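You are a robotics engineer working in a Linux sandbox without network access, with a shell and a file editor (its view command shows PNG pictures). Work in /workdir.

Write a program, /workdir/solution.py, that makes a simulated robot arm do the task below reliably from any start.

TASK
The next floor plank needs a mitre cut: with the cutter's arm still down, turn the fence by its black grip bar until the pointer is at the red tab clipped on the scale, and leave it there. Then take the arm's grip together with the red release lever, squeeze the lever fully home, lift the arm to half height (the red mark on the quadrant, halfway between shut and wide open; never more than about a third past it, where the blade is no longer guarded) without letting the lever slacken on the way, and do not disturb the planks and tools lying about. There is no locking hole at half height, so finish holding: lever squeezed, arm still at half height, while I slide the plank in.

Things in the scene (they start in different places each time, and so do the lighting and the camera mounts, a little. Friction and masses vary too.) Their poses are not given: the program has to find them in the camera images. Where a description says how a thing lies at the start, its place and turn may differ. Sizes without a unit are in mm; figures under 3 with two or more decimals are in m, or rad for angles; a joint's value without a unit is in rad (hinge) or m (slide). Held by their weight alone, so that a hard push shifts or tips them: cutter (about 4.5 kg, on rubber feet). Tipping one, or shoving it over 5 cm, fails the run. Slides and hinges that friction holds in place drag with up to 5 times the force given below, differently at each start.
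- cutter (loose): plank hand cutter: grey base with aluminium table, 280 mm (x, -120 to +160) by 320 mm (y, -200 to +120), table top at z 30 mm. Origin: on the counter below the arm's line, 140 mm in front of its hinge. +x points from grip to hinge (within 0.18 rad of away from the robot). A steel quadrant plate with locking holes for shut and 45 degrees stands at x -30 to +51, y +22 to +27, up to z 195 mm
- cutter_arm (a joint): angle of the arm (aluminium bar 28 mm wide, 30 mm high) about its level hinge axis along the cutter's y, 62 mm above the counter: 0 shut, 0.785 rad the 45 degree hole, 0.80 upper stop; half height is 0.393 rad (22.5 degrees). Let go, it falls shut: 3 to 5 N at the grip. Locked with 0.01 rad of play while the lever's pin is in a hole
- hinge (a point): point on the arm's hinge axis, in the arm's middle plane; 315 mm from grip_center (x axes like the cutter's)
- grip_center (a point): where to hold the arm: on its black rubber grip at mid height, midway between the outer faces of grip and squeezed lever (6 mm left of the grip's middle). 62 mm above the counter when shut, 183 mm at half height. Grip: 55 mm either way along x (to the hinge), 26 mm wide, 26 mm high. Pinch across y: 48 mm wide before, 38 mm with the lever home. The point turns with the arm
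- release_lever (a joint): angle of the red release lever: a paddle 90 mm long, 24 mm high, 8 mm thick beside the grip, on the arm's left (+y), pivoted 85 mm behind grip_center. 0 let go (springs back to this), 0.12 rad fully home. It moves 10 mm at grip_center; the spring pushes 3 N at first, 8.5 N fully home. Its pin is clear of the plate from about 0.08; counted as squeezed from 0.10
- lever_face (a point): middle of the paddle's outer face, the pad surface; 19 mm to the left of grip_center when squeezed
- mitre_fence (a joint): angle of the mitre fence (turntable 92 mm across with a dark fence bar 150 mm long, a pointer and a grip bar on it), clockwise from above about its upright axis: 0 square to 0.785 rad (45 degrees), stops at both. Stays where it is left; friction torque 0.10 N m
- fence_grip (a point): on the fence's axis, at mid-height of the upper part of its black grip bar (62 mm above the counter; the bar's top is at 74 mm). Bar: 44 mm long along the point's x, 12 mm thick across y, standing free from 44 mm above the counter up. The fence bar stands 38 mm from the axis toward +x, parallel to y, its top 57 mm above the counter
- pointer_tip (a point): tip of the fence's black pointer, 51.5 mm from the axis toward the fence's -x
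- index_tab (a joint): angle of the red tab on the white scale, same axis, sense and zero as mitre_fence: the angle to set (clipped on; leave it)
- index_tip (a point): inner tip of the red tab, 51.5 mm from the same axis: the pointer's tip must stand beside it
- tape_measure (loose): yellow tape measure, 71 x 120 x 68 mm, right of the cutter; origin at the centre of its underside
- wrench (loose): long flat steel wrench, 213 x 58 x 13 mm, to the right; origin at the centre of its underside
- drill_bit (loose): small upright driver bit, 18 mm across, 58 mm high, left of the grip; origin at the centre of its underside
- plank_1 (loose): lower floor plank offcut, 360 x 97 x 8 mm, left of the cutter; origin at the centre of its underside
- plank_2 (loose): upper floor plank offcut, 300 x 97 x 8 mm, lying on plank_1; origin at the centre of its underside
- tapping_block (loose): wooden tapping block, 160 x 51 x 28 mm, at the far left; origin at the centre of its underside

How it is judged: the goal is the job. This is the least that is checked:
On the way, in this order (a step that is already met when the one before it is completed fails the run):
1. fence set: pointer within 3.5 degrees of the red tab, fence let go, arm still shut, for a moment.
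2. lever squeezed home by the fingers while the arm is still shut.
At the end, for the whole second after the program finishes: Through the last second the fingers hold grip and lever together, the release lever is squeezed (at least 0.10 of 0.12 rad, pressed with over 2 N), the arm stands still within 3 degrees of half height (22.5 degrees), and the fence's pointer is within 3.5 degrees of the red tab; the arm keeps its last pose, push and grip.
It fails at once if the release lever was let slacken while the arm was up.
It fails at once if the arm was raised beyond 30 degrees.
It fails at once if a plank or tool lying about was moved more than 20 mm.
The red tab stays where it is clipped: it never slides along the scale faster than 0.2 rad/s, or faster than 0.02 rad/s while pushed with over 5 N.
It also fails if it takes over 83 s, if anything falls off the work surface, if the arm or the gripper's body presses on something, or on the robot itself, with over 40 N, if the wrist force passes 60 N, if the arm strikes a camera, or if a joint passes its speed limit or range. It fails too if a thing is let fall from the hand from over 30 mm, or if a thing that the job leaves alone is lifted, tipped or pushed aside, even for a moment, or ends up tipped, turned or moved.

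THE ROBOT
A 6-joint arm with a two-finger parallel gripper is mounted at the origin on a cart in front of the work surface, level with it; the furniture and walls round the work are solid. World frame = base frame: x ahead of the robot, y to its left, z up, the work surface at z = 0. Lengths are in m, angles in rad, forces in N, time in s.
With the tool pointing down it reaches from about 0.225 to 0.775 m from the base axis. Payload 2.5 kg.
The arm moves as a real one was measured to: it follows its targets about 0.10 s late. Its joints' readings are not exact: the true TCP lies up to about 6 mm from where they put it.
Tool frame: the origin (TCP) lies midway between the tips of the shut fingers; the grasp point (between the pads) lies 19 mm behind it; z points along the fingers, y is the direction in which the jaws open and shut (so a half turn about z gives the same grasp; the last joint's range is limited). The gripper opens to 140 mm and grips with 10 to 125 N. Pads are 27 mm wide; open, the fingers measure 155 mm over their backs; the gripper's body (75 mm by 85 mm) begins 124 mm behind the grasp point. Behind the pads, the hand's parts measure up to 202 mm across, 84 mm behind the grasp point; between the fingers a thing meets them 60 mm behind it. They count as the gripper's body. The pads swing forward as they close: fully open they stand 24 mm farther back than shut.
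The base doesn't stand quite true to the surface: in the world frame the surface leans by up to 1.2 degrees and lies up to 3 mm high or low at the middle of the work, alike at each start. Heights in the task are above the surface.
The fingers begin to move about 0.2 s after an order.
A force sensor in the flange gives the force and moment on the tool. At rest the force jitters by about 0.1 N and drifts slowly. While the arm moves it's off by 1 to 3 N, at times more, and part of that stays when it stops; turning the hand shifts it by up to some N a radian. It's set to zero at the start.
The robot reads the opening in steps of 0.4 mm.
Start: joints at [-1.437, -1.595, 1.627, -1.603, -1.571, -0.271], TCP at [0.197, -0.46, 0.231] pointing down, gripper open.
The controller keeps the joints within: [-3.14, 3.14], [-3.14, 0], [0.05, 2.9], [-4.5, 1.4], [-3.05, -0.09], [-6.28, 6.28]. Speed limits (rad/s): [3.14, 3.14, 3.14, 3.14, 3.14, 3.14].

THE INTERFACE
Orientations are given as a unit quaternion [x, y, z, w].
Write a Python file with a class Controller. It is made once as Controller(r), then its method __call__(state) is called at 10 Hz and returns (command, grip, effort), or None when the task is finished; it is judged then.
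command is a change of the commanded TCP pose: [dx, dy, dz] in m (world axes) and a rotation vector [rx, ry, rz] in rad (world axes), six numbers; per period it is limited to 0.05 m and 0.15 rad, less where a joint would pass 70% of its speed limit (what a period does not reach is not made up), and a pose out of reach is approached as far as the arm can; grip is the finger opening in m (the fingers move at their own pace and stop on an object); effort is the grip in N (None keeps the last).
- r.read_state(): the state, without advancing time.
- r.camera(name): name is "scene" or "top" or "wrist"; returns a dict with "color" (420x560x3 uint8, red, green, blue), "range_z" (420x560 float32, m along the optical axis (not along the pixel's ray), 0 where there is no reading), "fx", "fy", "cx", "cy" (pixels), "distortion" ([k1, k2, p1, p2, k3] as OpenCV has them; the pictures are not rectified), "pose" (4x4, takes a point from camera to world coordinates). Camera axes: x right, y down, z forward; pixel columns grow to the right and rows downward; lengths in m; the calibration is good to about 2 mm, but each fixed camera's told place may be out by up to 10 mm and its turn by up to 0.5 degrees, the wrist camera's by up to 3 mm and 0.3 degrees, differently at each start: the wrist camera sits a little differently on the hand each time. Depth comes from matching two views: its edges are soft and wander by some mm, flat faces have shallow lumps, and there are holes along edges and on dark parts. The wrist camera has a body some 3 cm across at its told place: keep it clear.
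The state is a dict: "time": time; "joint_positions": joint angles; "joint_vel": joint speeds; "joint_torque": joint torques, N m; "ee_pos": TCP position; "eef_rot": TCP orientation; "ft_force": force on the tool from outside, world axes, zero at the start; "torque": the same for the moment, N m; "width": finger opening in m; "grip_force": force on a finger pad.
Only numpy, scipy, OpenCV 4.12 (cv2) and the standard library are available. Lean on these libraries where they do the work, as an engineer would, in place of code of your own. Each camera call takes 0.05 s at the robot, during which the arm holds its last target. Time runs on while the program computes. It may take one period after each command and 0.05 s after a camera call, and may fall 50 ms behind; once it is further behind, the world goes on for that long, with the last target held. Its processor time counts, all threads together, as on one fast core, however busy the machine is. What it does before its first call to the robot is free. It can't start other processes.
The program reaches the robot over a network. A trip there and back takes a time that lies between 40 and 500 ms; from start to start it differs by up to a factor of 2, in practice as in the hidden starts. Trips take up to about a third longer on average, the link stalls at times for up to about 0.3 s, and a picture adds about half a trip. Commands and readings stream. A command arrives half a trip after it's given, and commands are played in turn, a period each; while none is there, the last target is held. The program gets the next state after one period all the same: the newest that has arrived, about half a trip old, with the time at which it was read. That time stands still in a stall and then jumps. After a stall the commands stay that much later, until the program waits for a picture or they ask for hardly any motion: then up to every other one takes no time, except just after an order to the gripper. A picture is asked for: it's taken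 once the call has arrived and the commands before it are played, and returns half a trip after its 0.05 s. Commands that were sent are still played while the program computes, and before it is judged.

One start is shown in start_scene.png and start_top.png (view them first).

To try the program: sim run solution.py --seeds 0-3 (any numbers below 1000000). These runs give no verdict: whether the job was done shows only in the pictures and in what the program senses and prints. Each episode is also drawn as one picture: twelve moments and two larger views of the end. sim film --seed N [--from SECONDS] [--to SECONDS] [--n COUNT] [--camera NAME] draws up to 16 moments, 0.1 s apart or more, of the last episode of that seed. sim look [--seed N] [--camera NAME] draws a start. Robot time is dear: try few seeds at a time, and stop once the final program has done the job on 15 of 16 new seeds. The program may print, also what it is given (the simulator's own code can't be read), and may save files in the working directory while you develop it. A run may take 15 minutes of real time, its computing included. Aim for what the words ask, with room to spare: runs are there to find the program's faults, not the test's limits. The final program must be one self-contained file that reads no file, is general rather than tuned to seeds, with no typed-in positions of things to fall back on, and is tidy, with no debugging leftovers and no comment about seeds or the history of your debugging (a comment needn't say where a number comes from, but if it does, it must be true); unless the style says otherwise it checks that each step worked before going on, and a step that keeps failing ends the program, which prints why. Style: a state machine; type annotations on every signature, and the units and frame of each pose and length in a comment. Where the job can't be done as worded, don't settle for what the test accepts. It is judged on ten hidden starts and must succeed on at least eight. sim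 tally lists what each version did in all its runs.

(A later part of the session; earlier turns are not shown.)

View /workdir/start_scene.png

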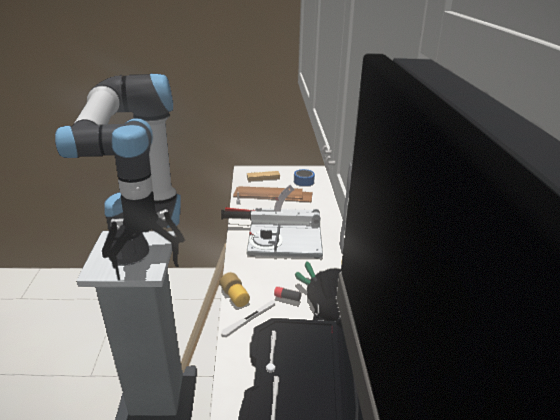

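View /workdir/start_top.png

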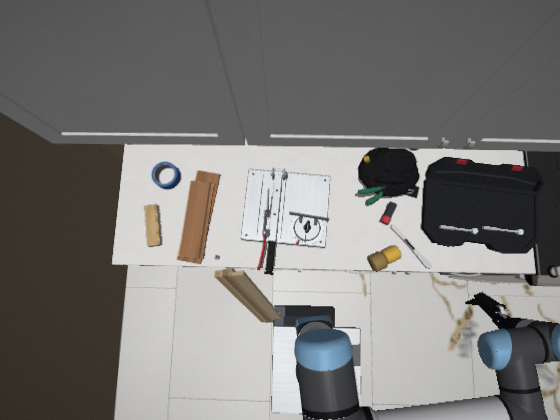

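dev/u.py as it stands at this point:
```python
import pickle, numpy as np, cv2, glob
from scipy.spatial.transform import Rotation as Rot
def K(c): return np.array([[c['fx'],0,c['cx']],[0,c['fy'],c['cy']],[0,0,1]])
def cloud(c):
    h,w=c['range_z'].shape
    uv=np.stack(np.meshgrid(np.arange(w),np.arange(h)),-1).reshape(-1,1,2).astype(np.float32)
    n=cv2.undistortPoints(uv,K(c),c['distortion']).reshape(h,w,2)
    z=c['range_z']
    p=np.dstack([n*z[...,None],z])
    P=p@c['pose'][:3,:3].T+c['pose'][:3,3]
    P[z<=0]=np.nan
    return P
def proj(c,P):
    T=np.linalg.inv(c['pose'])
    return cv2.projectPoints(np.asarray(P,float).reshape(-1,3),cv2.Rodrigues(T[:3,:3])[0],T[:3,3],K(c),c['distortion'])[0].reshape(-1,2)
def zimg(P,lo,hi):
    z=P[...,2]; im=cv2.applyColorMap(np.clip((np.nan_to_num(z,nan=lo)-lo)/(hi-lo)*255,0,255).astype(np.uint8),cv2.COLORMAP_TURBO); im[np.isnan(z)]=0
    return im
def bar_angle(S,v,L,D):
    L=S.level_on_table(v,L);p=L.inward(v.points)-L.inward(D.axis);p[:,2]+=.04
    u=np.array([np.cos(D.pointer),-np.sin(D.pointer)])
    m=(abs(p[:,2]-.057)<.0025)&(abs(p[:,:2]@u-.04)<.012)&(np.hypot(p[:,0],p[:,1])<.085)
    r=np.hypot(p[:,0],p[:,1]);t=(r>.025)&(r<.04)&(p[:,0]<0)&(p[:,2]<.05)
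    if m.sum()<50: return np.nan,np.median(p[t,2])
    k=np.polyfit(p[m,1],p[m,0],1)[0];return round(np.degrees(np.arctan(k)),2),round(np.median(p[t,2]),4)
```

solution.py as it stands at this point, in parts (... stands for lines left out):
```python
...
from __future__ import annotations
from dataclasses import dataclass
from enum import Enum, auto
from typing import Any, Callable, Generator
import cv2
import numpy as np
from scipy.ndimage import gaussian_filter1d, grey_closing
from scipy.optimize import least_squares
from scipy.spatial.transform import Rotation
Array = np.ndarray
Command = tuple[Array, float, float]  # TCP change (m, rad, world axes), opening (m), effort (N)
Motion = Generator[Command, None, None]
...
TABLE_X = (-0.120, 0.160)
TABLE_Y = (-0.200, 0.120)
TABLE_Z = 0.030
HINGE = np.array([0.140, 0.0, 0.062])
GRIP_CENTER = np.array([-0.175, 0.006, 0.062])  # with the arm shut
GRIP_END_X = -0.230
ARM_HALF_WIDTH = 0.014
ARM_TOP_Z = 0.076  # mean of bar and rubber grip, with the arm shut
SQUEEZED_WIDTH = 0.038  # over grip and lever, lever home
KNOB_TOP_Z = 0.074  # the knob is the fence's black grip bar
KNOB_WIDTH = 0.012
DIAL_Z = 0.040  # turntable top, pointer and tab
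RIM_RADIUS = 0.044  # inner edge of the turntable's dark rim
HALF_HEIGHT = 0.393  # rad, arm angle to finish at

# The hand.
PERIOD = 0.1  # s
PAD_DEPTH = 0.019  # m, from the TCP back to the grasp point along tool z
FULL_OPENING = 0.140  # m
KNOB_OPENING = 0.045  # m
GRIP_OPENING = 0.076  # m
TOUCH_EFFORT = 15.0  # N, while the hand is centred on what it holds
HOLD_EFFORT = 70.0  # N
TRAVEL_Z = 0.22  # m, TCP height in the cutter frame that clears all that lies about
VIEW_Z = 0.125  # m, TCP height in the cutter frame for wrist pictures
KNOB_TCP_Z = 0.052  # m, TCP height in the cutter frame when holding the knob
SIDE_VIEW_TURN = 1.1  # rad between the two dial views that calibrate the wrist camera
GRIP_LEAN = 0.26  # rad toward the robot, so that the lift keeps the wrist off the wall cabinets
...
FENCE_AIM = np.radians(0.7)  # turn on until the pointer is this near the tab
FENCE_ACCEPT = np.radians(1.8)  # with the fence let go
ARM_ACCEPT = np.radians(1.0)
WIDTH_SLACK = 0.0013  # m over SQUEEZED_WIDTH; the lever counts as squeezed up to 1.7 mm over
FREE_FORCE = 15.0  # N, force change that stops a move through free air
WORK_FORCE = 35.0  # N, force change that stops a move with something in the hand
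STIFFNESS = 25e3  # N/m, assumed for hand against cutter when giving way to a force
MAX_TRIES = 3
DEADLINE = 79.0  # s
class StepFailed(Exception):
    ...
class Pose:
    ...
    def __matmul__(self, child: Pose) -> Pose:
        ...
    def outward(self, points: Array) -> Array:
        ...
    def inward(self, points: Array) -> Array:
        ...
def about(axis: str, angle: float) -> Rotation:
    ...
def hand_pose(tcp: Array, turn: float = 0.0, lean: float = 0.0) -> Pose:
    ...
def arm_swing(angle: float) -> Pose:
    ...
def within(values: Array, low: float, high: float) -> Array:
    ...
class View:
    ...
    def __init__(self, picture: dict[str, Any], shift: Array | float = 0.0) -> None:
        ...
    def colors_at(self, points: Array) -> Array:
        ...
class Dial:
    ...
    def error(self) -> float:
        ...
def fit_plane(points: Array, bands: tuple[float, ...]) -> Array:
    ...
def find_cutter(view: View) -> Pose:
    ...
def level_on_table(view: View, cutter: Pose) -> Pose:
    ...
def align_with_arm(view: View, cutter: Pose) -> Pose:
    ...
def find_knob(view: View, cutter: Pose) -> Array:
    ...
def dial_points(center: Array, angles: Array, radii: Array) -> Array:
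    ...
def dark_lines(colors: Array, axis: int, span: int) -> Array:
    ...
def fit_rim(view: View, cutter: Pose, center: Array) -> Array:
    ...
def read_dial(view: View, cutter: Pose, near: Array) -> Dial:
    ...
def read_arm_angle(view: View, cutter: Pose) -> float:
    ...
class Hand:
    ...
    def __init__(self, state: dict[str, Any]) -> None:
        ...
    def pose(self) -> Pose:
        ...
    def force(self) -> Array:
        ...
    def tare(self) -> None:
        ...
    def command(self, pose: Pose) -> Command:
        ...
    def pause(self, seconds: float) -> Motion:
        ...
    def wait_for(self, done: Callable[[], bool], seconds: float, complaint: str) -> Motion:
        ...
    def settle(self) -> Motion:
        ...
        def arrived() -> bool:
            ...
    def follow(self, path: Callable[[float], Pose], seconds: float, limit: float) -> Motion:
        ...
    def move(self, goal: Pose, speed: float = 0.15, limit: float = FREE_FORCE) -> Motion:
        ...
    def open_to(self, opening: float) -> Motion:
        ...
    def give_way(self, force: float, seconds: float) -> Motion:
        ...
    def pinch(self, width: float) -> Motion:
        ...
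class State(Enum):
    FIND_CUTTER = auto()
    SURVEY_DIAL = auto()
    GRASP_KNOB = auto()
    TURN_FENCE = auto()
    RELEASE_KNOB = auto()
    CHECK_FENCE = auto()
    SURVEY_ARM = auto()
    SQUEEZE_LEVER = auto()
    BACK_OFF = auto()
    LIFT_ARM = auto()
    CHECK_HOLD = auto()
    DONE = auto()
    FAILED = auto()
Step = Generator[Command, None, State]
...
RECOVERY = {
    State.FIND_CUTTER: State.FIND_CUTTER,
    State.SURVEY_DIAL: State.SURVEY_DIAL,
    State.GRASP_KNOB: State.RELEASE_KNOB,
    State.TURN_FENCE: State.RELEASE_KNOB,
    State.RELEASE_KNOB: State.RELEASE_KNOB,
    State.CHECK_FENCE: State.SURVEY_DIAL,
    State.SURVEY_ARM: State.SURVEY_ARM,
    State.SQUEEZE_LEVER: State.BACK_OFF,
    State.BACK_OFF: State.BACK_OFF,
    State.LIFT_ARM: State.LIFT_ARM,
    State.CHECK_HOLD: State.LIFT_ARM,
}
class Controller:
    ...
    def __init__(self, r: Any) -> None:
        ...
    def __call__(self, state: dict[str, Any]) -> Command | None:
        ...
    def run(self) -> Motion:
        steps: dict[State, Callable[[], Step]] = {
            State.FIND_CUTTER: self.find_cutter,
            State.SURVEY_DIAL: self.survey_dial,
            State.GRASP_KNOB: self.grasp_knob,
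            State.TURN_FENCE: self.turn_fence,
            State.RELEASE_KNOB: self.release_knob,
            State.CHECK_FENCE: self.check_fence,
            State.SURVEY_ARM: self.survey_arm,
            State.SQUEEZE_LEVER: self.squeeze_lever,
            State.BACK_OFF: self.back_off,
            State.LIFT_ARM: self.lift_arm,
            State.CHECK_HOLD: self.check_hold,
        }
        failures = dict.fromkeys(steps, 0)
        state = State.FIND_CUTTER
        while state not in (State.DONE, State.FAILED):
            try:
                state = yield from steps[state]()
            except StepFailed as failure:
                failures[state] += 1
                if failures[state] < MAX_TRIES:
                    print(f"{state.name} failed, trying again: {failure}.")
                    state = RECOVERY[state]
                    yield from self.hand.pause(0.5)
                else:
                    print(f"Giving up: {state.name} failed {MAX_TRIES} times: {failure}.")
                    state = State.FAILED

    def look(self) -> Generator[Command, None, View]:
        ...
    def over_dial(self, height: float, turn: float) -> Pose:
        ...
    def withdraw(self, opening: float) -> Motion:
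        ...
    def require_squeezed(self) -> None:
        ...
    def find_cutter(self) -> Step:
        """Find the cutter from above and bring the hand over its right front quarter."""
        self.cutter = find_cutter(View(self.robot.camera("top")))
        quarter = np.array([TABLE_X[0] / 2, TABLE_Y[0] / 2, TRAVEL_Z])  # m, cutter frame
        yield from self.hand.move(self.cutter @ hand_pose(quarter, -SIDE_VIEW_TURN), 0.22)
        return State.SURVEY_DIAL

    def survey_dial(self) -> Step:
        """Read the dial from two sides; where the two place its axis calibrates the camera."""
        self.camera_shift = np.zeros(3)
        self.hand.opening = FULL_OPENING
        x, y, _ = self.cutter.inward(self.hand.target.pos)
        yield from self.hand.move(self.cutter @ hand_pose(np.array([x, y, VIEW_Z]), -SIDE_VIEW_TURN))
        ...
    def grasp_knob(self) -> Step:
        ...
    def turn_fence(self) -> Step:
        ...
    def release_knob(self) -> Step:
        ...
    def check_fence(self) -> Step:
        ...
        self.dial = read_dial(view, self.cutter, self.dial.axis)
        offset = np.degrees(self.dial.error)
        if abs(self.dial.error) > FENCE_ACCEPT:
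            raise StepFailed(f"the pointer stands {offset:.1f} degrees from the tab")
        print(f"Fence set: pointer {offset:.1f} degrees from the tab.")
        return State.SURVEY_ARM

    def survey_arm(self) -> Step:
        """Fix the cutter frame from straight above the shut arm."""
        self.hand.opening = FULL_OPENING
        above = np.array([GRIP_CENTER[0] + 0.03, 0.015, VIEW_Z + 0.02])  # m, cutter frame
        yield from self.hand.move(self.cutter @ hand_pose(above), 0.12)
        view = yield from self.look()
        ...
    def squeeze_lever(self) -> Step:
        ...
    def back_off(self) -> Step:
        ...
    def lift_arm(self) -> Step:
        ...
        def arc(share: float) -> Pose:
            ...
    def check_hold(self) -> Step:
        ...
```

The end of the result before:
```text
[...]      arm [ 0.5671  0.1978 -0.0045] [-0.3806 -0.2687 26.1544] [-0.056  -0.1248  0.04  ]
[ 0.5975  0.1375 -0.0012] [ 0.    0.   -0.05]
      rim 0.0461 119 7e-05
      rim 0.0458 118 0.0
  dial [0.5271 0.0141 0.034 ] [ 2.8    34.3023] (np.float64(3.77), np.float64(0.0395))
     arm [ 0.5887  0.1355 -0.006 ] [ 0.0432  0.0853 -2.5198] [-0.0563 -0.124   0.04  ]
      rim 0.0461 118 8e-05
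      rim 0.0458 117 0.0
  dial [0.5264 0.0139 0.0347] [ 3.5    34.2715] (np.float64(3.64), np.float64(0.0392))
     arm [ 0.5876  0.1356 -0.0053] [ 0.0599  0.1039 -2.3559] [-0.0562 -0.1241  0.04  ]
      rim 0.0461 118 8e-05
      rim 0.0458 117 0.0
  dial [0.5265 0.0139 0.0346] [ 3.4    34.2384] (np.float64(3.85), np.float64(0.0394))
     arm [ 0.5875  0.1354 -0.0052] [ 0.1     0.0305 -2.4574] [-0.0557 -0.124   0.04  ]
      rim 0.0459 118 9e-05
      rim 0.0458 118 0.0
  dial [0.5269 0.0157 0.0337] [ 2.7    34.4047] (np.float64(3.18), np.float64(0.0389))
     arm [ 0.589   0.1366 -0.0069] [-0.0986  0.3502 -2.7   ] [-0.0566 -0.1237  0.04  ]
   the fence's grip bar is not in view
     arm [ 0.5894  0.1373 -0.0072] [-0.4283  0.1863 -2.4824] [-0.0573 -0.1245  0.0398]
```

```bash
cd /workdir; sed -i 's/^RIM_RADIUS = 0.044/RIM_RADIUS = 0.046/; s/^DIAL_Z = 0.040 /DIAL_Z = 0.0395 /' solution.py
cat > dev/wrap.txt <<'E'

import pickle, time as _t
_Base=Controller
class _R:
    def __init__(s,r,o): s.r=r;s.o=o
    def camera(s,n):
        c=s.r.camera(n);s.o.pics.append((s.o.cur,n,c));return c
class Controller(_Base):
    def __init__(s,r):
        s.pics=[];s.log=[];s.cur='';s.raw=r;super().__init__(_R(r,s))
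        for st in State:
            n=st.name.lower()
            if hasattr(s,n): setattr(s,n,s.w(n,getattr(s,n)))
    def w(s,n,f):
        def g():
            s.cur=n;t0=s.hand.state['time'];k=len(s.log)
            try: r=yield from f()
            finally:
                st=s.hand.state;d=getattr(s,'dial',None)
                F=max([np.linalg.norm(l['F']) for l in s.log[k:]]+[0])
                print('%-13s %.1f-%.1f Fmax %.1f F %s w %.1f gf %.0f'%(n,t0,st['time'],F,s.hand.force.round(1),st['width']*1e3,st['grip_force']), np.degrees([d.pointer,d.tab]).round(2) if d else '', (s.camera_shift*1e3).round(1) if n=='survey_dial' else '', (s.cutter.inward(d.axis)*1e3).round(1) if n in('survey_arm',) else '',(s.shut_grasp.pos*1e3).round(1) if n=='lift_arm' else '')
            return r
        return g
    def __call__(s,st):
        c=super().__call__(st)
        s.log.append(dict(st=st,cur=s.cur,F=s.hand.force,p=s.hand.target.pos,q=s.hand.target.rot.as_quat(),o=s.hand.opening,e=s.hand.effort))
        if c is None:
            for n in('scene','top'): s.pics.append(('end',n,s.raw.camera(n)))
            pickle.dump(dict(log=s.log,pics=s.pics,C=(s.cutter.pos,s.cutter.rot.as_quat())),open('/workdir/data/r%d.pkl'%int(_t.time()*10%1e7),'wb'))
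        return c
E
cat solution.py dev/wrap.txt > dev/logged.py; sim run dev/logged.py --seeds 2-3
```

```text
seed 2: ran (35.52 s, 0.08 s of it while the program computed)
  peaks (forces smoothed over 0.04 s; joint_speed as a share of its limit): {'wrist_N': 30.52, 'joint_speed': 0.42}
  printed:
    find_cutter   0.0-3.2 Fmax 3.6 F [-1.5 -2.5 -0.3] w 139.9 gf 0    
    survey_dial   3.2-7.4 Fmax 3.5 F [-3.4  0.2  0.2] w 139.9 gf 0 [ 3.2 34.3] [ 2.2 -0.5  0. ]  
    grasp_knob    7.4-11.9 Fmax 9.4 F [-3.3 -1.3  6.1] w 8.7 gf 73 [ 3.2 34.3]   
    turn_fence    11.9-16.6 Fmax 8.3 F [-4.6 -1.4  6.6] w 8.7 gf 73 [34.5  34.42]   
    release_knob  16.6-18.3 Fmax 8.3 F [-0.1  1.5 -0.2] w 45.0 gf 0 [34.5  34.42]   
    Fence set: pointer -0.1 degrees from the tab.
    check_fence   18.3-19.2 Fmax 2.0 F [-0.4  1.1 -0.6] w 45.0 gf 0 [34.4  34.32]   
    survey_arm    19.2-21.5 Fmax 1.5 F [ 0.3 -0.2 -0.2] w 139.9 gf 0 [34.4  34.32]  [ -57.1 -126.1   40.6] 
    squeeze_lever 21.5-27.1 Fmax 42.0 F [-17.2  -1.9  22.4] w 34.0 gf 67 [34.4  34.32]   
    lift_arm      27.1-32.3 Fmax 28.3 F [-3.9 -0.9 -2.9] w 34.0 gf 69 [34.4  34.32]   [-170.1    4.5   43.6]
    Holding: lever squeezed, arm at 22.0 degrees.
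    check_hold    32.3-33.1 Fmax 4.9 F [-3.5 -1.1 -3.1] w 34.0 gf 69 [34.4  34.32]   
seed 3: ran (33.19 s, 0.08 s of it while the program computed)
  peaks (forces smoothed over 0.04 s; joint_speed as a share of its limit): {'wrist_N': 20.35, 'joint_speed': 0.33}
  printed:
    find_cutter   0.0-3.3 Fmax 3.0 F [-0.1 -1.3 -1. ] w 139.9 gf 0    
    survey_dial   3.3-7.2 Fmax 2.6 F [-0.3 -2.2  0.1] w 139.9 gf 0 [-0.5  28.82] [0.3 0.8 0. ]  
    grasp_knob    7.2-11.8 Fmax 6.2 F [-3.1 -0.4  5.2] w 8.3 gf 73 [-0.5  28.82]   
    turn_fence    11.8-16.2 Fmax 7.1 F [-3.  -1.3  5.2] w 8.3 gf 73 [29.   28.92]   
    release_knob  16.2-17.8 Fmax 6.2 F [-0.5  0.1 -0.6] w 45.0 gf 0 [29.   28.92]   
    Fence set: pointer -0.1 degrees from the tab.
    check_fence   17.8-18.6 Fmax 1.4 F [-0.6 -0.7 -1.1] w 45.0 gf 0 [29.   28.92]   
    survey_arm    18.6-20.7 Fmax 1.9 F [-0.2 -0.1 -0.8] w 139.9 gf 0 [29.   28.92]  [ -56.8 -127.    40.5] 
    squeeze_lever 20.7-25.2 Fmax 15.7 F [-9.1 -5.4 14.4] w 34.0 gf 68 [29.   28.92]   
    lift_arm      25.2-30.3 Fmax 20.2 F [ 7.  -6.  -7.6] w 33.6 gf 70 [29.   28.92]   [-170.1    5.    43.6]
    Holding: lever squeezed, arm at 22.2 degrees.
    check_hold    30.3-31.1 Fmax 12.4 F [ 7.7 -5.7 -8.1] w 33.6 gf 70 [29.   28.92]   
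seed 2 drawn, picture: /workdir/pics/film_6_2.png
seed 3 drawn, picture: /workdir/pics/film_6_3.png
2 run
```

View /workdir/pics/film_6_2.png

```bash
cd /workdir/dev; cat > lg.py <<'E'
from u import *
import sys
np.set_printoptions(precision=1,suppress=True,linewidth=200)
f=sorted(glob.glob('../data/r*.pkl'))[int(sys.argv[1])];d=pickle.load(open(f,'rb'));R=Rot.from_quat(d['C'][1]).inv()
step=int(sys.argv[2])
for l in d['log'][::step]:
    if l['cur'] in sys.argv[3:]:
        s=l['st'];print('%.2f'%s['time'],l['cur'][:5],'tgt',R.apply(l['p']-d['C'][0])*1e3,'err',R.apply(s['ee_pos']-l['p'])*1e3,'F',R.apply(l['F']),'M',R.apply(s['torque']),'w %.1f gf %.0f e %.0f'%(s['width']*1e3,s['grip_force'],l['e']))
E
python3 lg.py 0 1 grasp_knob squeeze_lever lift_arm | awk 'NR>18'; python3 lg.py 1 2 squeeze_lever lift_arm | tail -40
```

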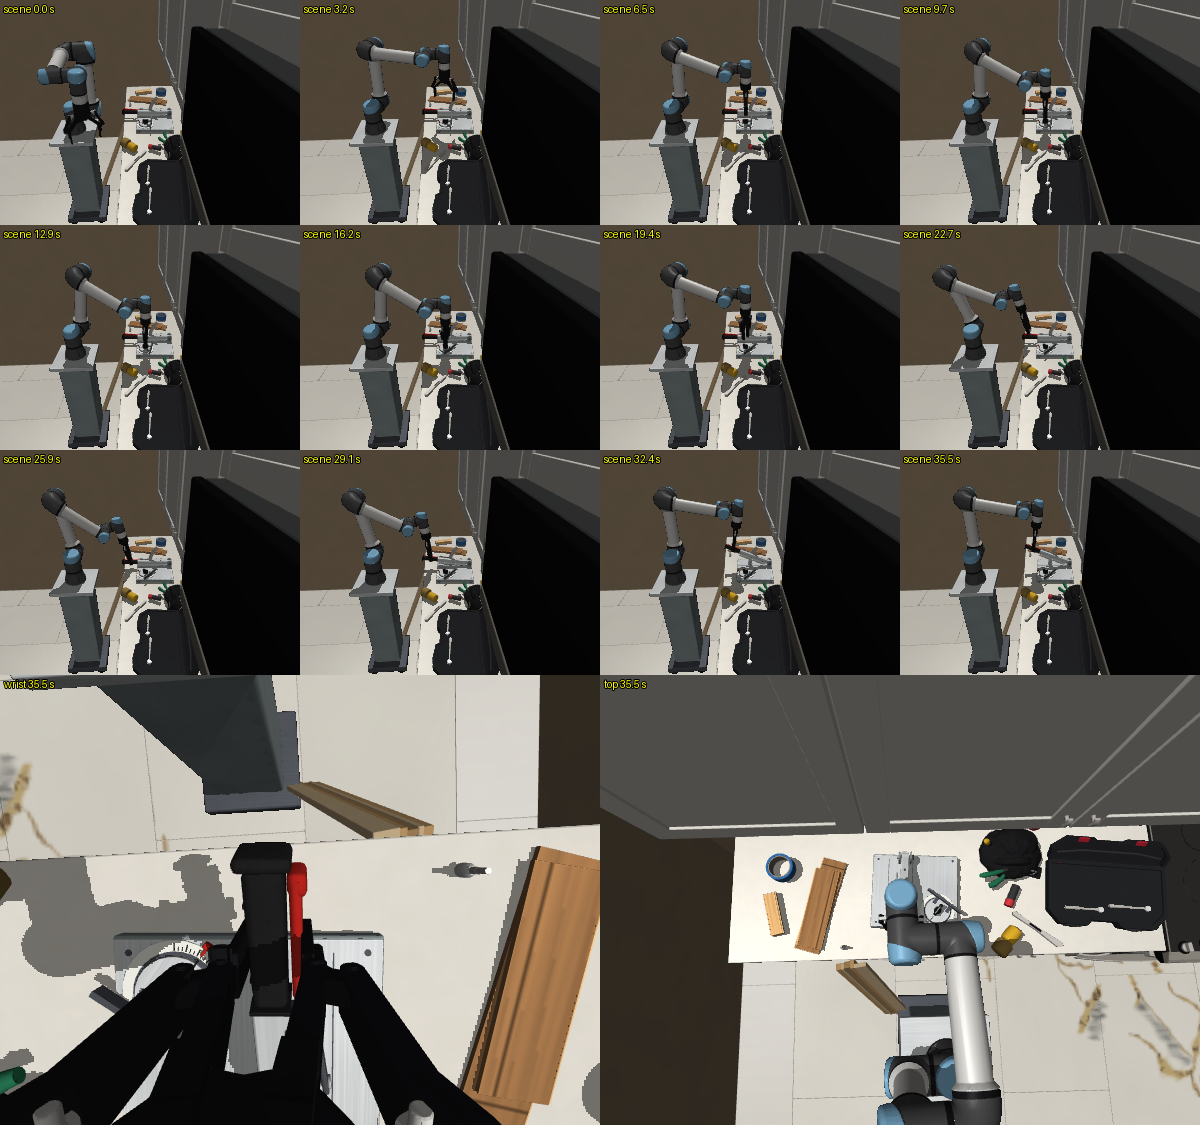

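```text
8.97 grasp tgt [ -56.9 -126.9   65.2] err [ 0. -0. 28.] F [ 0.4 -0.7 -0.2] M [-0.  0.  0.] w 45.0 gf 0 e 15
9.07 grasp tgt [ -56.9 -126.9   60.1] err [ 0.  -0.  25.5] F [0.4 0.2 0.2] M [-0.  0.  0.] w 45.0 gf 0 e 15
9.17 grasp tgt [ -56.9 -126.9   56.3] err [ 0.  -0.  21.9] F [ 0.1 -0.2  0.6] M [-0.  0.  0.] w 45.0 gf 0 e 15
9.27 grasp tgt [ -56.9 -126.9   53.9] err [ 0.   0.  17.4] F [-0.6  0.1  0. ] M [-0.  0.  0.] w 45.0 gf 0 e 15
9.37 grasp tgt [ -56.9 -126.9   53.1] err [-0.   0.  12.1] F [-0.6  0.   0. ] M [-0.  0.  0.] w 45.0 gf 0 e 15
9.47 grasp tgt [ -56.9 -126.9   53.1] err [-0.   0.   7.1] F [-0.5 -0.4  0.5] M [-0.  0.  0.] w 45.0 gf 0 e 15
9.57 grasp tgt [ -56.9 -126.9   53.1] err [-0.   0.   3.3] F [-0.1 -0.7  0.5] M [-0.  0.  0.] w 45.0 gf 0 e 15
9.67 grasp tgt [ -56.9 -126.9   53.1] err [-0.1  0.1  1. ] F [-0.2 -0.3  0.2] M [-0.  0.  0.] w 45.0 gf 0 e 15
9.77 grasp tgt [ -56.9 -126.9   53.1] err [-0.   0.   0.1] F [0. 0. 0.] M [-0.  0.  0.] w 45.0 gf 0 e 15
9.87 grasp tgt [ -56.9 -126.9   53.1] err [-0.  0. -0.] F [-0.2  0.2 -0.2] M [-0.  0.  0.] w 45.0 gf 0 e 15
9.97 grasp tgt [ -56.9 -126.9   53.1] err [-0.  0. -0.] F [-0.1 -0.2 -0.4] M [-0.  0.  0.] w 45.0 gf 0 e 15
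10.07 grasp tgt [ -56.9 -126.9   53.1] err [-0. -0. -0.] F [ 0.   0.1 -0.2] M [-0.  0.  0.] w 45.0 gf 0 e 15
10.17 grasp tgt [ -56.9 -126.9   53.1] err [-0. -0.  0.] F [ 0.1 -0.1 -0.2] M [-0.  0.  0.] w 45.0 gf 0 e 15
10.27 grasp tgt [ -56.9 -126.9   53.1] err [-0. -0. -0.] F [-0.3  0.1 -0.2] M [-0.  0.  0.] w 24.6 gf 0 e 15
10.37 grasp tgt [ -56.9 -126.9   53.1] err [-0.  -0.6  0.1] F [-0.4 -3.7 -0.4] M [-1.2  0.1 -0.2] w 11.0 gf 19 e 15
10.47 grasp tgt [ -56.9 -126.9   53.1] err [-0.  -0.6  0.1] F [-0.3 -3.6 -0.4] M [-1.1  0.1 -0.2] w 11.0 gf 19 e 15
10.57 grasp tgt [ -56.9 -126.9   53.1] err [-0.  -0.6  0.1] F [-0.2 -3.5 -0.4] M [-1.1  0.1 -0.2] w 11.0 gf 19 e 15
10.67 grasp tgt [ -56.9 -126.9   53.1] err [-0.  -0.6  0.1] F [-0.3 -3.8 -0.3] M [-1.1  0.1 -0.2] w 11.0 gf 19 e 15
10.77 grasp tgt [ -56.9 -127.3   53.1] err [-0.  -0.2  0.1] F [-0.2 -3.7 -0.3] M [-1.1  0.1 -0.2] w 11.0 gf 19 e 15
10.87 grasp tgt [ -56.9 -127.5   53.1] err [-0.  -0.   0.1] F [-0.3 -3.7 -0.6] M [-1.1  0.1 -0.2] w 11.0 gf 19 e 15
10.97 grasp tgt [ -56.9 -127.5   53.1] err [-0.   0.1  0.1] F [-0.2 -3.6 -0.3] M [-1.1  0.  -0.2] w 11.0 gf 19 e 15
11.07 grasp tgt [ -56.9 -127.6   53.1] err [-0.   0.1  0.1] F [-0.4 -2.8 -0. ] M [-0.9  0.1 -0.2] w 11.0 gf 19 e 15
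11.17 grasp tgt [ -56.9 -127.6   53.1] err [-0.  -0.   0.1] F [-0.6 -1.2  1. ] M [-0.3  0.2 -0.2] w 11.0 gf 19 e 70
11.27 grasp tgt [ -56.9 -127.6   53.1] err [ 0.  -0.   0.1] F [-1.1 -0.4  1.4] M [-0.   0.3 -0.2] w 11.0 gf 19 e 70
11.37 grasp tgt [ -56.9 -127.6   53.1] err [-0.  -0.1  0.1] F [-1.   0.2  1.8] M [ 0.1  0.3 -0.2] w 11.0 gf 19 e 70
11.47 grasp tgt [ -56.9 -127.6   53.1] err [ 0.  -0.1  0.3] F [-2.9  1.3  5.2] M [ 0.4  0.9 -0.3] w 8.3 gf 73 e 70
11.57 grasp tgt [ -56.9 -127.6   53.1] err [ 0.  -0.1  0.3] F [-3.   1.2  5.2] M [ 0.4  0.9 -0.3] w 8.3 gf 73 e 70
11.67 grasp tgt [ -56.9 -127.6   53.1] err [ 0.  -0.1  0.3] F [-2.8  1.2  5.1] M [ 0.4  0.9 -0.3] w 8.3 gf 73 e 70
20.72 squee tgt [-144.9    4.1  144.5] err [ 1.6 -0.1  1.7] F [-0.3 -0.  -0.8] M [-0.  0.  0.] w 139.9 gf 0 e 70
20.82 squee tgt [-149.5    4.4  139.6] err [ 6.2 -0.3  6.5] F [-0.   0.  -0.6] M [-0.  0.  0.] w 139.9 gf 0 e 70
20.92 squee tgt [-156.3    4.7  132.4] err [13.  -0.6 13.7] F [-0.1  0.1 -0.8] M [-0.  0.  0.] w 139.9 gf 0 e 70
21.02 squee tgt [-164.4    5.   123.9] err [20.8 -1.  21.9] F [ 0.3  0.4 -1.1] M [-0. -0.  0.] w 139.9 gf 0 e 70
21.12 squee tgt [-172.5    5.4  115.4] err [27.1 -1.3 28.4] F [1.1 0.2 0.1] M [-0.  -0.1  0. ] w 139.9 gf 0 e 70
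21.22 squee tgt [-179.4    5.7  108.1] err [29.5 -1.5 30.8] F [ 1.4  0.4 -0.2] M [-0.  0.  0.] w 119.8 gf 0 e 70
21.32 squee tgt [-183.9    5.9  103.3] err [27.2 -1.3 28.6] F [ 1.   0.5 -0.9] M [-0.   0.1  0. ] w 94.9 gf 0 e 70
21.42 squee tgt [-185.5    6.   101.6] err [20.9 -1.  22.1] F [0.4 0.6 0.1] M [-0.   0.3  0. ] w 76.4 gf 0 e 70
21.52 squee tgt [-185.3    6.   100.9] err [12.7 -0.6 14.5] F [0. 0. 0.] M [-0.   0.4  0. ] w 76.0 gf 0 e 70
21.62 squee tgt [-184.8    6.    98.8] err [ 5.5 -0.3  9.7] F [-1.4 -0.6 -0.7] M [-0.   0.5  0. ] w 76.0 gf 0 e 70
21.72 squee tgt [-183.9    6.    95.3] err [ 0.2 -0.   8.5] F [-1.1 -0.7  0.6] M [-0.   0.6  0. ] w 76.0 gf 0 e 70
21.82 squee tgt [-182.6    6.    90.7] err [-2.7  0.  11.1] F [-0.9 -0.5  0.3] M [-0.   0.6  0. ] w 76.0 gf 0 e 70
21.92 squee tgt [-181.2    6.    85.2] err [-4.1 -0.1 15.5] F [-0.8 -0.6  0.2] M [-0.   0.5  0. ] w 76.0 gf 0 e 70
22.02 squee tgt [-179.5    6.    79.1] err [-5.1 -0.  19.4] F [-0.8 -0.2 -0.2] M [-0.   0.5  0. ] w 76.0 gf 0 e 70
22.12 squee tgt [-177.8    6.    72.6] err [-5.9 -0.  22.4] F [-1.3 -1.2  0. ] M [-0.   0.5  0. ] w 76.0 gf 0 e 70
22.22 squee tgt [-176.1    6.    66.2] err [-6.4 -0.  24.2] F [-1.3 -0.5  0. ] M [-0.   0.5  0. ] w 76.0 gf 0 e 70
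22.32 squee tgt [-174.5    6.    60.1] err [-6.6 -0.  24.9] F [-1.3 -0.   0.2] M [-0.   0.5  0. ] w 76.0 gf 0 e 70
22.42 squee tgt [-173.     6.    54.6] err [-6.4 -0.  24.3] F [-1.3 -0.5  0.6] M [-0.   0.5  0. ] w 76.0 gf 0 e 70
22.52 squee tgt [-171.8    6.    50. ] err [-6.  -0.  22.5] F [-0.9 -0.9  0.4] M [-0.   0.5  0. ] w 76.0 gf 0 e 70
22.62 squee tgt [-170.9    6.    46.5] err [-5.2 -0.  19.6] F [-0.9 -0.8  0.4] M [-0.   0.5  0. ] w 76.0 gf 0 e 70
22.72 squee tgt [-170.3    6.    44.4] err [-4.2 -0.  15.6] F [-0.7 -0.8  0.6] M [-0.   0.5  0. ] w 76.0 gf 0 e 70
22.82 squee tgt [-170.1    6.    43.6] err [-2.9 -0.  11. ] F [-1.1 -0.7  0.2] M [-0.   0.5  0. ] w 76.0 gf 0 e 70
22.92 squee tgt [-170.1    6.    43.6] err [-1.8  0.   6.4] F [-0.8 -0.3  0.4] M [-0.   0.5  0. ] w 76.0 gf 0 e 70
23.02 squee tgt [-170.1    6.    43.6] err [-0.9  0.   3. ] F [-0.4 -1.  -0.4] M [-0.   0.5  0. ] w 76.0 gf 0 e 70
23.12 squee tgt [-170.1    6.    43.6] err [-0.3  0.   0.9] F [-0.7 -0.4 -0.4] M [-0.   0.5  0. ] w 76.0 gf 0 e 70
23.22 squee tgt [-170.1    6.    43.6] err [-0.1  0.   0.1] F [0. 0. 0.] M [-0.   0.5  0. ] w 76.0 gf 0 e 15
23.32 squee tgt [-170.1    6.    43.6] err [-0.  0. -0.] F [ 0.1 -0.   0.3] M [-0.   0.5  0. ] w 76.0 gf 0 e 15
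23.42 squee tgt [-170.1    6.    43.6] err [0. 0. 0.] F [-0.1  0.   0.1] M [-0.   0.5  0. ] w 76.0 gf 0 e 15
23.52 squee tgt [-170.1    6.    43.6] err [-0.  0. -0.] F [ 0.  -0.1 -0. ] M [-0.   0.5  0. ] w 76.0 gf 0 e 15
23.62 squee tgt [-170.1    6.    43.6] err [-0. -0. -0.] F [-0.1  0.1  0. ] M [-0.   0.5  0. ] w 76.0 gf 0 e 15
23.72 squee tgt [-170.1    6.    43.6] err [ 0.   0.2 -0. ] F [-1.2  4.9  2.5] M [1.4 0.7 0.3] w 55.9 gf 2 e 15
23.82 squee tgt [-170.1    6.    43.6] err [ 0.2 -0.3  0.3] F [-2.4 -0.9  3.5] M [ 0.1  1.  -0. ] w 37.0 gf 16 e 15
23.92 squee tgt [-170.1    6.    43.6] err [ 0.1 -0.3  0.3] F [-2.7 -1.5  4.8] M [-0.2  0.8 -0.1] w 37.0 gf 17 e 15
24.02 squee tgt [-170.1    6.    43.6] err [ 0.1 -0.3  0.3] F [-2.6 -1.6  4.7] M [-0.2  0.8 -0.1] w 37.0 gf 17 e 15
24.12 squee tgt [-170.1    6.    43.6] err [ 0.2 -0.3  0.3] F [-2.8 -1.6  4.6] M [-0.2  0.8 -0.1] w 37.0 gf 17 e 15
24.22 squee tgt [-170.1    6.    43.6] err [ 0.2 -0.3  0.3] F [-3.  -1.6  4.6] M [-0.2  0.8 -0.1] w 37.0 gf 17 e 70
24.32 squee tgt [-170.1    6.    43.6] err [ 0.2 -0.3  0.3] F [-2.7 -1.7  4.8] M [-0.2  0.8 -0.1] w 37.0 gf 17 e 70
24.42 squee tgt [-170.1    6.    43.6] err [ 0.1 -0.3  0.3] F [-2.8 -1.6  4.6] M [-0.2  0.8 -0.1] w 37.0 gf 17 e 70
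24.52 squee tgt [-170.1    6.    43.6] err [ 0.1 -0.8  0.5] F [-8.9 -4.6 11.8] M [-1.   2.1 -0. ] w 34.0 gf 68 e 70
24.62 squee tgt [-170.1    6.    43.6] err [ 0.1 -0.8  0.5] F [-8.8 -4.5 11.7] M [-1.   2.1 -0. ] w 34.0 gf 68 e 70
24.72 squee tgt [-170.1    6.    43.6] err [ 0.1 -0.8  0.5] F [-8.7 -4.5 11.4] M [-1.   2.1 -0. ] w 34.0 gf 68 e 70
24.82 squee tgt [-170.1    5.5   43.6] err [ 0.1 -0.3  0.5] F [-8.9 -4.6 11.7] M [-1.   2.1 -0. ] w 34.0 gf 68 e 70
24.92 squee tgt [-170.1    5.2   43.6] err [ 0.1 -0.1  0.5] F [-8.9 -4.6 11.6] M [-1.   2.1 -0. ] w 34.0 gf 68 e 70
25.02 squee tgt [-170.1    5.1   43.6] err [0.1 0.  0.5] F [-8.9 -4.3 11.5] M [-1.   2.1 -0. ] w 34.0 gf 68 e 70
25.12 squee tgt [-170.1    5.    43.6] err [0.1 0.  0.5] F [-9.4 -3.4 12.1] M [-0.7  2.2  0. ] w 34.0 gf 68 e 70
25.22 lift_ tgt [-170.1    5.    43.8] err [ 0.1 -0.1  0.4] F [-10.5  -0.8  14.4] M [0.1 2.5 0.2] w 34.0 gf 68 e 70
25.32 lift_ tgt [-170.1    5.    44.1] err [ 0.2 -0.1 -0. ] F [-11.5   1.   15.7] M [0.5 2.6 0.3] w 34.0 gf 68 e 70
25.42 lift_ tgt [-170.2    5.    44.8] err [ 0.2 -0.2 -0.6] F [-11.9   1.9  16.3] M [0.8 2.7 0.4] w 34.0 gf 68 e 70
25.52 lift_ tgt [-170.2    5.    45.6] err [ 0.2 -0.2 -1.5] F [-11.4   2.   15.6] M [0.8 2.6 0.4] w 34.0 gf 68 e 70
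25.62 lift_ tgt [-170.3    5.    46.7] err [ 0.2 -0.1 -2.6] F [-8.6  1.1 10.9] M [0.6 2.1 0.3] w 34.0 gf 68 e 70
25.72 lift_ tgt [-170.3    5.    48.1] err [ 0.2 -0.1 -3.7] F [-1.7 -1.6  0.8] M [-0.   0.7  0.2] w 33.6 gf 68 e 70
25.82 lift_ tgt [-170.4    5.    49.7] err [ 0.2 -0.  -4.9] F [ 2.5 -2.8 -4.9] M [-0.4 -0.1  0.1] w 33.6 gf 69 e 70
25.92 lift_ tgt [-170.5    5.    51.5] err [ 0.2 -0.  -5.9] F [ 2.3 -2.7 -4.6] M [-0.4 -0.1  0.1] w 33.6 gf 69 e 70
26.02 lift_ tgt [-170.5    5.    53.5] err [ 0.2 -0.  -6.8] F [ 2.3 -2.5 -5.4] M [-0.4 -0.1  0.1] w 33.6 gf 69 e 70
26.12 lift_ tgt [-170.6    5.    55.8] err [ 0.2 -0.  -7.7] F [ 2.4 -2.4 -5.3] M [-0.4 -0.2  0.1] w 33.6 gf 69 e 70
26.22 lift_ tgt [-170.6    5.    58.2] err [ 0.2 -0.  -8.5] F [ 2.6 -2.8 -5.6] M [-0.4 -0.1  0.1] w 33.6 gf 69 e 70
26.32 lift_ tgt [-170.7    5.    60.8] err [ 0.1 -0.  -9.4] F [ 2.8 -3.4 -5.4] M [-0.4 -0.2  0.1] w 33.6 gf 69 e 70
26.42 lift_ tgt [-170.7    5.    63.6] err [  0.1  -0.  -10.1] F [ 2.9 -3.4 -5.8] M [-0.5 -0.2  0.1] w 33.6 gf 69 e 70
26.52 lift_ tgt [-170.6    5.    66.6] err [  0.   -0.  -10.9] F [ 2.  -3.1 -5.6] M [-0.5 -0.2  0.1] w 33.6 gf 69 e 70
26.62 lift_ tgt [-170.6    5.    69.7] err [ -0.1  -0.1 -11.6] F [ 2.8 -3.5 -5.3] M [-0.5 -0.3  0.1] w 33.6 gf 69 e 70
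26.72 lift_ tgt [-170.5    5.    73. ] err [ -0.2  -0.1 -12.2] F [ 2.3 -3.6 -5.6] M [-0.5 -0.3  0.1] w 33.6 gf 69 e 70
26.82 lift_ tgt [-170.3    5.    76.4] err [ -0.3  -0.1 -12.8] F [ 2.8 -3.9 -5.6] M [-0.5 -0.3  0.1] w 33.6 gf 69 e 70
26.92 lift_ tgt [-170.1    5.    80. ] err [ -0.5  -0.1 -13.3] F [ 2.7 -3.6 -6. ] M [-0.6 -0.4  0.1] w 33.6 gf 69 e 70
27.02 lift_ tgt [-169.9    5.    83.6] err [ -0.6  -0.1 -13.8] F [ 2.4 -3.8 -5.8] M [-0.6 -0.4  0.1] w 33.6 gf 69 e 70
27.12 lift_ tgt [-169.6    5.    87.3] err [ -0.8  -0.1 -14.3] F [ 2.8 -4.  -5.8] M [-0.6 -0.5  0.1] w 33.6 gf 69 e 70
27.22 lift_ tgt [-169.3    5.    91. ] err [ -1.   -0.1 -14.6] F [ 2.7 -4.  -6.3] M [-0.7 -0.5  0.1] w 33.6 gf 69 e 70
27.32 lift_ tgt [-168.9    5.    94.9] err [ -1.2  -0.2 -14.9] F [ 2.5 -3.9 -6.1] M [-0.7 -0.6  0.1] w 33.6 gf 69 e 70
27.42 lift_ tgt [-168.5    5.    98.7] err [ -1.4  -0.2 -15.2] F [ 3.1 -4.2 -6.3] M [-0.7 -0.6  0.2] w 33.6 gf 69 e 70
27.52 lift_ tgt [-168.     5.   102.6] err [ -1.6  -0.2 -15.3] F [ 2.7 -4.3 -7.1] M [-0.8 -0.7  0.2] w 33.6 gf 69 e 70
27.62 lift_ tgt [-167.5    5.   106.5] err [ -1.8  -0.2 -15.4] F [ 3.7 -5.6 -6.6] M [-0.8 -0.8  0.2] w 33.6 gf 69 e 70
27.72 lift_ tgt [-166.9    5.   110.3] err [ -1.9  -0.2 -15.5] F [ 3.1 -5.5 -5.7] M [-0.8 -0.8  0.2] w 33.6 gf 69 e 70
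27.82 lift_ tgt [-166.2    5.   114.2] err [ -2.1  -0.2 -15.5] F [ 3.  -5.5 -6. ] M [-0.9 -0.9  0.2] w 33.6 gf 69 e 70
27.92 lift_ tgt [-165.6    5.   117.9] err [ -2.3  -0.2 -15.4] F [ 3.7 -5.  -6.9] M [-0.9 -0.9  0.2] w 33.6 gf 69 e 70
28.02 lift_ tgt [-164.9    5.   121.7] err [ -2.5  -0.3 -15.2] F [ 3.4 -5.5 -7.1] M [-0.9 -1.   0.2] w 33.6 gf 69 e 70
28.12 lift_ tgt [-164.1    5.   125.3] err [ -2.6  -0.3 -15. ] F [ 3.4 -6.1 -6.9] M [-1.  -1.1  0.2] w 33.6 gf 69 e 70
28.22 lift_ tgt [-163.4    5.   128.9] err [ -2.7  -0.3 -14.7] F [ 3.6 -5.8 -7.1] M [-1.  -1.1  0.3] w 33.6 gf 69 e 70
28.32 lift_ tgt [-162.6    5.   132.3] err [ -2.8  -0.3 -14.4] F [ 3.8 -5.9 -7.3] M [-1.  -1.2  0.3] w 33.6 gf 70 e 70
28.42 lift_ tgt [-161.8    5.   135.6] err [ -2.9  -0.3 -14. ] F [ 4.2 -6.  -6.7] M [-1.1 -1.3  0.3] w 33.6 gf 70 e 70
28.52 lift_ tgt [-161.     5.   138.8] err [ -2.9  -0.4 -13.6] F [ 4.3 -5.8 -7.1] M [-1.1 -1.3  0.3] w 33.6 gf 70 e 70
28.62 lift_ tgt [-160.2    5.   141.8] err [ -2.9  -0.4 -13. ] F [ 3.9 -6.3 -7.7] M [-1.1 -1.4  0.3] w 33.6 gf 70 e 70
28.72 lift_ tgt [-159.4    5.   144.7] err [ -3.   -0.4 -12.5] F [ 3.8 -6.3 -7.6] M [-1.2 -1.5  0.4] w 33.6 gf 70 e 70
28.82 lift_ tgt [-158.7    5.   147.4] err [ -2.9  -0.4 -11.9] F [ 3.9 -6.3 -7.6] M [-1.2 -1.5  0.4] w 33.6 gf 70 e 70
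28.92 lift_ tgt [-158.     5.   149.9] err [ -2.8  -0.4 -11.3] F [ 3.7 -6.8 -8.1] M [-1.2 -1.5  0.4] w 33.6 gf 70 e 70
29.02 lift_ tgt [-157.3    5.   152.3] err [ -2.7  -0.4 -10.6] F [ 4.4 -7.3 -7.5] M [-1.3 -1.6  0.4] w 33.6 gf 70 e 70
29.12 lift_ tgt [-156.6    5.   154.4] err [-2.6 -0.4 -9.8] F [ 3.9 -7.4 -7.6] M [-1.3 -1.6  0.5] w 33.6 gf 70 e 70
29.22 lift_ tgt [-156.     5.   156.3] err [-2.5 -0.5 -9.1] F [ 4.  -7.5 -7.8] M [-1.3 -1.7  0.5] w 33.6 gf 70 e 70
29.32 lift_ tgt [-155.4    5.   158.1] err [-2.3 -0.5 -8.3] F [ 3.8 -7.2 -7.1] M [-1.3 -1.7  0.5] w 33.6 gf 70 e 70
29.42 lift_ tgt [-154.9    5.   159.6] err [-2.1 -0.5 -7.5] F [ 4.5 -7.8 -7.2] M [-1.4 -1.8  0.5] w 33.6 gf 70 e 70
29.52 lift_ tgt [-154.5    5.   160.9] err [-1.8 -0.5 -6.6] F [ 4.  -7.9 -7.9] M [-1.4 -1.8  0.5] w 33.6 gf 70 e 70
29.62 lift_ tgt [-154.2    5.   161.9] err [-1.6 -0.5 -5.7] F [ 4.1 -7.4 -7.8] M [-1.4 -1.8  0.6] w 33.6 gf 70 e 70
29.72 lift_ tgt [-153.9    5.   162.7] err [-1.3 -0.5 -4.9] F [ 3.9 -7.8 -7.6] M [-1.4 -1.8  0.6] w 33.6 gf 70 e 70
29.82 lift_ tgt [-153.7    5.   163.3] err [-1.  -0.5 -4. ] F [ 4.  -7.7 -7.7] M [-1.4 -1.8  0.6] w 33.6 gf 70 e 70
29.92 lift_ tgt [-153.5    5.   163.7] err [-0.7 -0.5 -3.1] F [ 4.3 -8.5 -7.3] M [-1.4 -1.8  0.6] w 33.6 gf 70 e 70
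30.02 lift_ tgt [-153.5    5.   163.8] err [-0.4 -0.6 -2.1] F [ 3.9 -8.1 -7.3] M [-1.4 -1.8  0.6] w 33.6 gf 70 e 70
30.12 lift_ tgt [-153.5    5.   163.8] err [-0.1 -0.6 -1.3] F [ 4.  -8.2 -7.3] M [-1.4 -1.8  0.6] w 33.6 gf 70 e 70
30.22 lift_ tgt [-153.5    5.   163.8] err [ 0.1 -0.6 -0.7] F [ 3.7 -8.1 -7.5] M [-1.5 -1.9  0.6] w 33.6 gf 70 e 70
24.26 squee tgt [-170.1    6.    43.6] err [-0. -0.  0.] F [ 0.2 -0.1 -0.1] M [-0.   0.5  0.1] w 76.0 gf 0 e 15
24.46 squee tgt [-170.1    6.    43.6] err [-0. -0.  0.] F [0.3 0.  0.1] M [0.  0.5 0.1] w 76.0 gf 0 e 15
24.66 squee tgt [-170.1    6.    43.6] err [ 0. -0.  0.] F [ 0.1 -0.1  0.1] M [0.  0.5 0.1] w 73.7 gf 0 e 15
24.86 squee tgt [-170.1    6.    43.6] err [ 0.2 -0.5  0.4] F [-10.2  -6.4  13.8] M [-1.9  2.4 -0.5] w 37.4 gf 14 e 15
25.06 squee tgt [-170.1    6.    43.6] err [ 0.2 -0.5  0.4] F [-9.5 -6.3 13. ] M [-1.9  2.3 -0.5] w 37.4 gf 14 e 15
25.26 squee tgt [-170.1    5.6   43.6] err [ 0.2 -0.1  0.4] F [-9.4 -6.2 13.1] M [-1.8  2.2 -0.4] w 37.4 gf 14 e 15
25.46 squee tgt [-170.1    5.3   43.6] err [0.2 0.1 0.4] F [-9.5 -6.3 12.9] M [-1.9  2.3 -0.4] w 37.4 gf 14 e 15
25.66 squee tgt [-170.1    5.2   43.6] err [0.2 0.2 0.4] F [-9.3 -4.7 12.9] M [-1.4  2.2 -0.3] w 37.4 gf 14 e 15
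25.86 squee tgt [-170.1    5.2   43.6] err [0.2 0.1 0.4] F [-8.5 -1.9 11.8] M [-0.6  2.1 -0.1] w 37.4 gf 14 e 70
26.06 squee tgt [-170.1    5.2   43.6] err [0.2 0.1 0.4] F [-8.3 -0.9 11.7] M [-0.3  2.  -0.1] w 37.4 gf 14 e 70
26.26 squee tgt [-170.1    5.2   43.6] err [ 0.2 -0.4  0.6] F [-17.9  -6.8  23.1] M [-2.1  4.  -0.3] w 34.4 gf 67 e 70
26.46 squee tgt [-170.1    4.9   43.6] err [ 0.2 -0.1  0.6] F [-18.   -6.9  22.9] M [-2.1  3.9 -0.3] w 34.4 gf 67 e 70
26.66 squee tgt [-170.1    4.6   43.6] err [0.2 0.2 0.6] F [-17.9  -7.   23. ] M [-2.1  3.9 -0.3] w 34.4 gf 67 e 70
26.86 squee tgt [-170.1    4.5   43.6] err [0.2 0.2 0.6] F [-18.   -5.6  23. ] M [-1.7  3.9 -0.2] w 34.0 gf 67 e 70
27.06 lift_ tgt [-170.1    4.5   43.8] err [0.2 0.1 0.5] F [-17.2  -2.7  22.4] M [-0.9  3.8  0. ] w 34.0 gf 67 e 70
27.26 lift_ tgt [-170.2    4.5   44.8] err [ 0.2  0.1 -0.5] F [-17.1  -1.9  22.3] M [-0.7  3.7  0.1] w 34.0 gf 67 e 70
27.46 lift_ tgt [-170.3    4.5   46.7] err [ 0.3  0.1 -2.4] F [-15.8  -2.2  20.4] M [-0.6  3.5  0.1] w 34.0 gf 67 e 70
27.66 lift_ tgt [-170.4    4.5   49.7] err [ 0.3  0.1 -5.1] F [-3.8 -1.3  3.4] M [-0.1  1.1  0.3] w 34.0 gf 68 e 70
27.86 lift_ tgt [-170.5    4.5   53.5] err [ 0.2  0.  -7.7] F [ 2.  -0.4 -5. ] M [ 0.2 -0.1  0.4] w 34.0 gf 69 e 70
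28.06 lift_ tgt [-170.6    4.5   58.2] err [ 0.2  0.1 -9.8] F [ 2.  -0.6 -5.5] M [ 0.2 -0.1  0.4] w 34.0 gf 69 e 70
28.26 lift_ tgt [-170.7    4.5   63.6] err [  0.1   0.1 -11.7] F [ 2.1 -0.7 -5.2] M [ 0.3 -0.1  0.4] w 34.0 gf 69 e 70
28.46 lift_ tgt [-170.6    4.5   69.7] err [ -0.1   0.1 -13.5] F [ 2.3 -0.4 -5.3] M [ 0.3 -0.1  0.4] w 34.0 gf 69 e 70
28.66 lift_ tgt [-170.3    4.5   76.4] err [ -0.4   0.1 -15. ] F [ 2.1 -0.8 -5.4] M [ 0.3 -0.1  0.4] w 34.0 gf 69 e 70
28.86 lift_ tgt [-169.9    4.5   83.6] err [ -0.8   0.1 -16.3] F [ 1.5  0.1 -5.2] M [ 0.4 -0.1  0.4] w 34.0 gf 69 e 70
29.06 lift_ tgt [-169.3    4.5   91. ] err [ -1.3   0.1 -17.3] F [ 1.2 -0.8 -5.2] M [ 0.4 -0.1  0.4] w 34.0 gf 69 e 70
29.26 lift_ tgt [-168.5    4.5   98.7] err [ -1.8   0.1 -18. ] F [ 0.5 -0.2 -4.8] M [ 0.5 -0.   0.4] w 34.0 gf 69 e 70
29.46 lift_ tgt [-167.5    4.5  106.5] err [ -2.3   0.1 -18.4] F [ 0.5 -0.4 -4.9] M [0.5 0.  0.4] w 34.0 gf 69 e 70
29.66 lift_ tgt [-166.2    4.5  114.2] err [ -2.8   0.2 -18.5] F [-0.4 -0.1 -4.8] M [0.5 0.  0.3] w 34.0 gf 69 e 70
29.86 lift_ tgt [-164.9    4.5  121.7] err [ -3.2   0.2 -18.3] F [-0.7 -0.6 -5.5] M [0.5 0.1 0.3] w 34.0 gf 69 e 70
30.06 lift_ tgt [-163.4    4.5  128.9] err [ -3.6   0.2 -17.8] F [-0.5 -0.3 -4.8] M [0.5 0.1 0.3] w 34.0 gf 69 e 70
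30.26 lift_ tgt [-161.8    4.5  135.6] err [ -3.9   0.2 -16.9] F [-1.  -0.5 -4.6] M [0.6 0.2 0.3] w 34.0 gf 69 e 70
30.46 lift_ tgt [-160.2    4.5  141.8] err [ -4.    0.2 -15.8] F [-2.  -0.8 -4.8] M [0.6 0.2 0.3] w 34.0 gf 69 e 70
30.66 lift_ tgt [-158.7    4.5  147.4] err [ -4.1   0.2 -14.5] F [-2.4 -0.7 -4.1] M [0.6 0.2 0.3] w 34.0 gf 69 e 70
30.86 lift_ tgt [-157.3    4.5  152.3] err [ -3.9   0.2 -13. ] F [-2.6 -1.1 -3.9] M [0.6 0.3 0.3] w 34.0 gf 69 e 70
31.06 lift_ tgt [-156.     4.5  156.3] err [ -3.7   0.2 -11.2] F [-2.2 -0.7 -3.9] M [0.6 0.3 0.2] w 34.0 gf 69 e 70
31.26 lift_ tgt [-154.9    4.5  159.6] err [-3.2  0.1 -9.3] F [-2.5 -0.9 -3.9] M [0.5 0.4 0.3] w 34.0 gf 69 e 70
31.46 lift_ tgt [-154.2    4.5  161.9] err [-2.7  0.1 -7.3] F [-3.1 -1.3 -3.3] M [0.5 0.5 0.2] w 34.0 gf 69 e 70
31.66 lift_ tgt [-153.7    4.5  163.3] err [-2.1  0.1 -5.1] F [-3.4 -1.3 -2.3] M [0.5 0.5 0.2] w 34.0 gf 69 e 70
31.86 lift_ tgt [-153.5    4.5  163.8] err [-1.4  0.1 -2.9] F [-3.5 -0.8 -3. ] M [0.5 0.5 0.2] w 34.0 gf 69 e 70
32.06 lift_ tgt [-153.5    4.5  163.8] err [-0.8  0.1 -1.2] F [-3.9 -0.7 -2.9] M [0.5 0.5 0.2] w 34.0 gf 69 e 70
```

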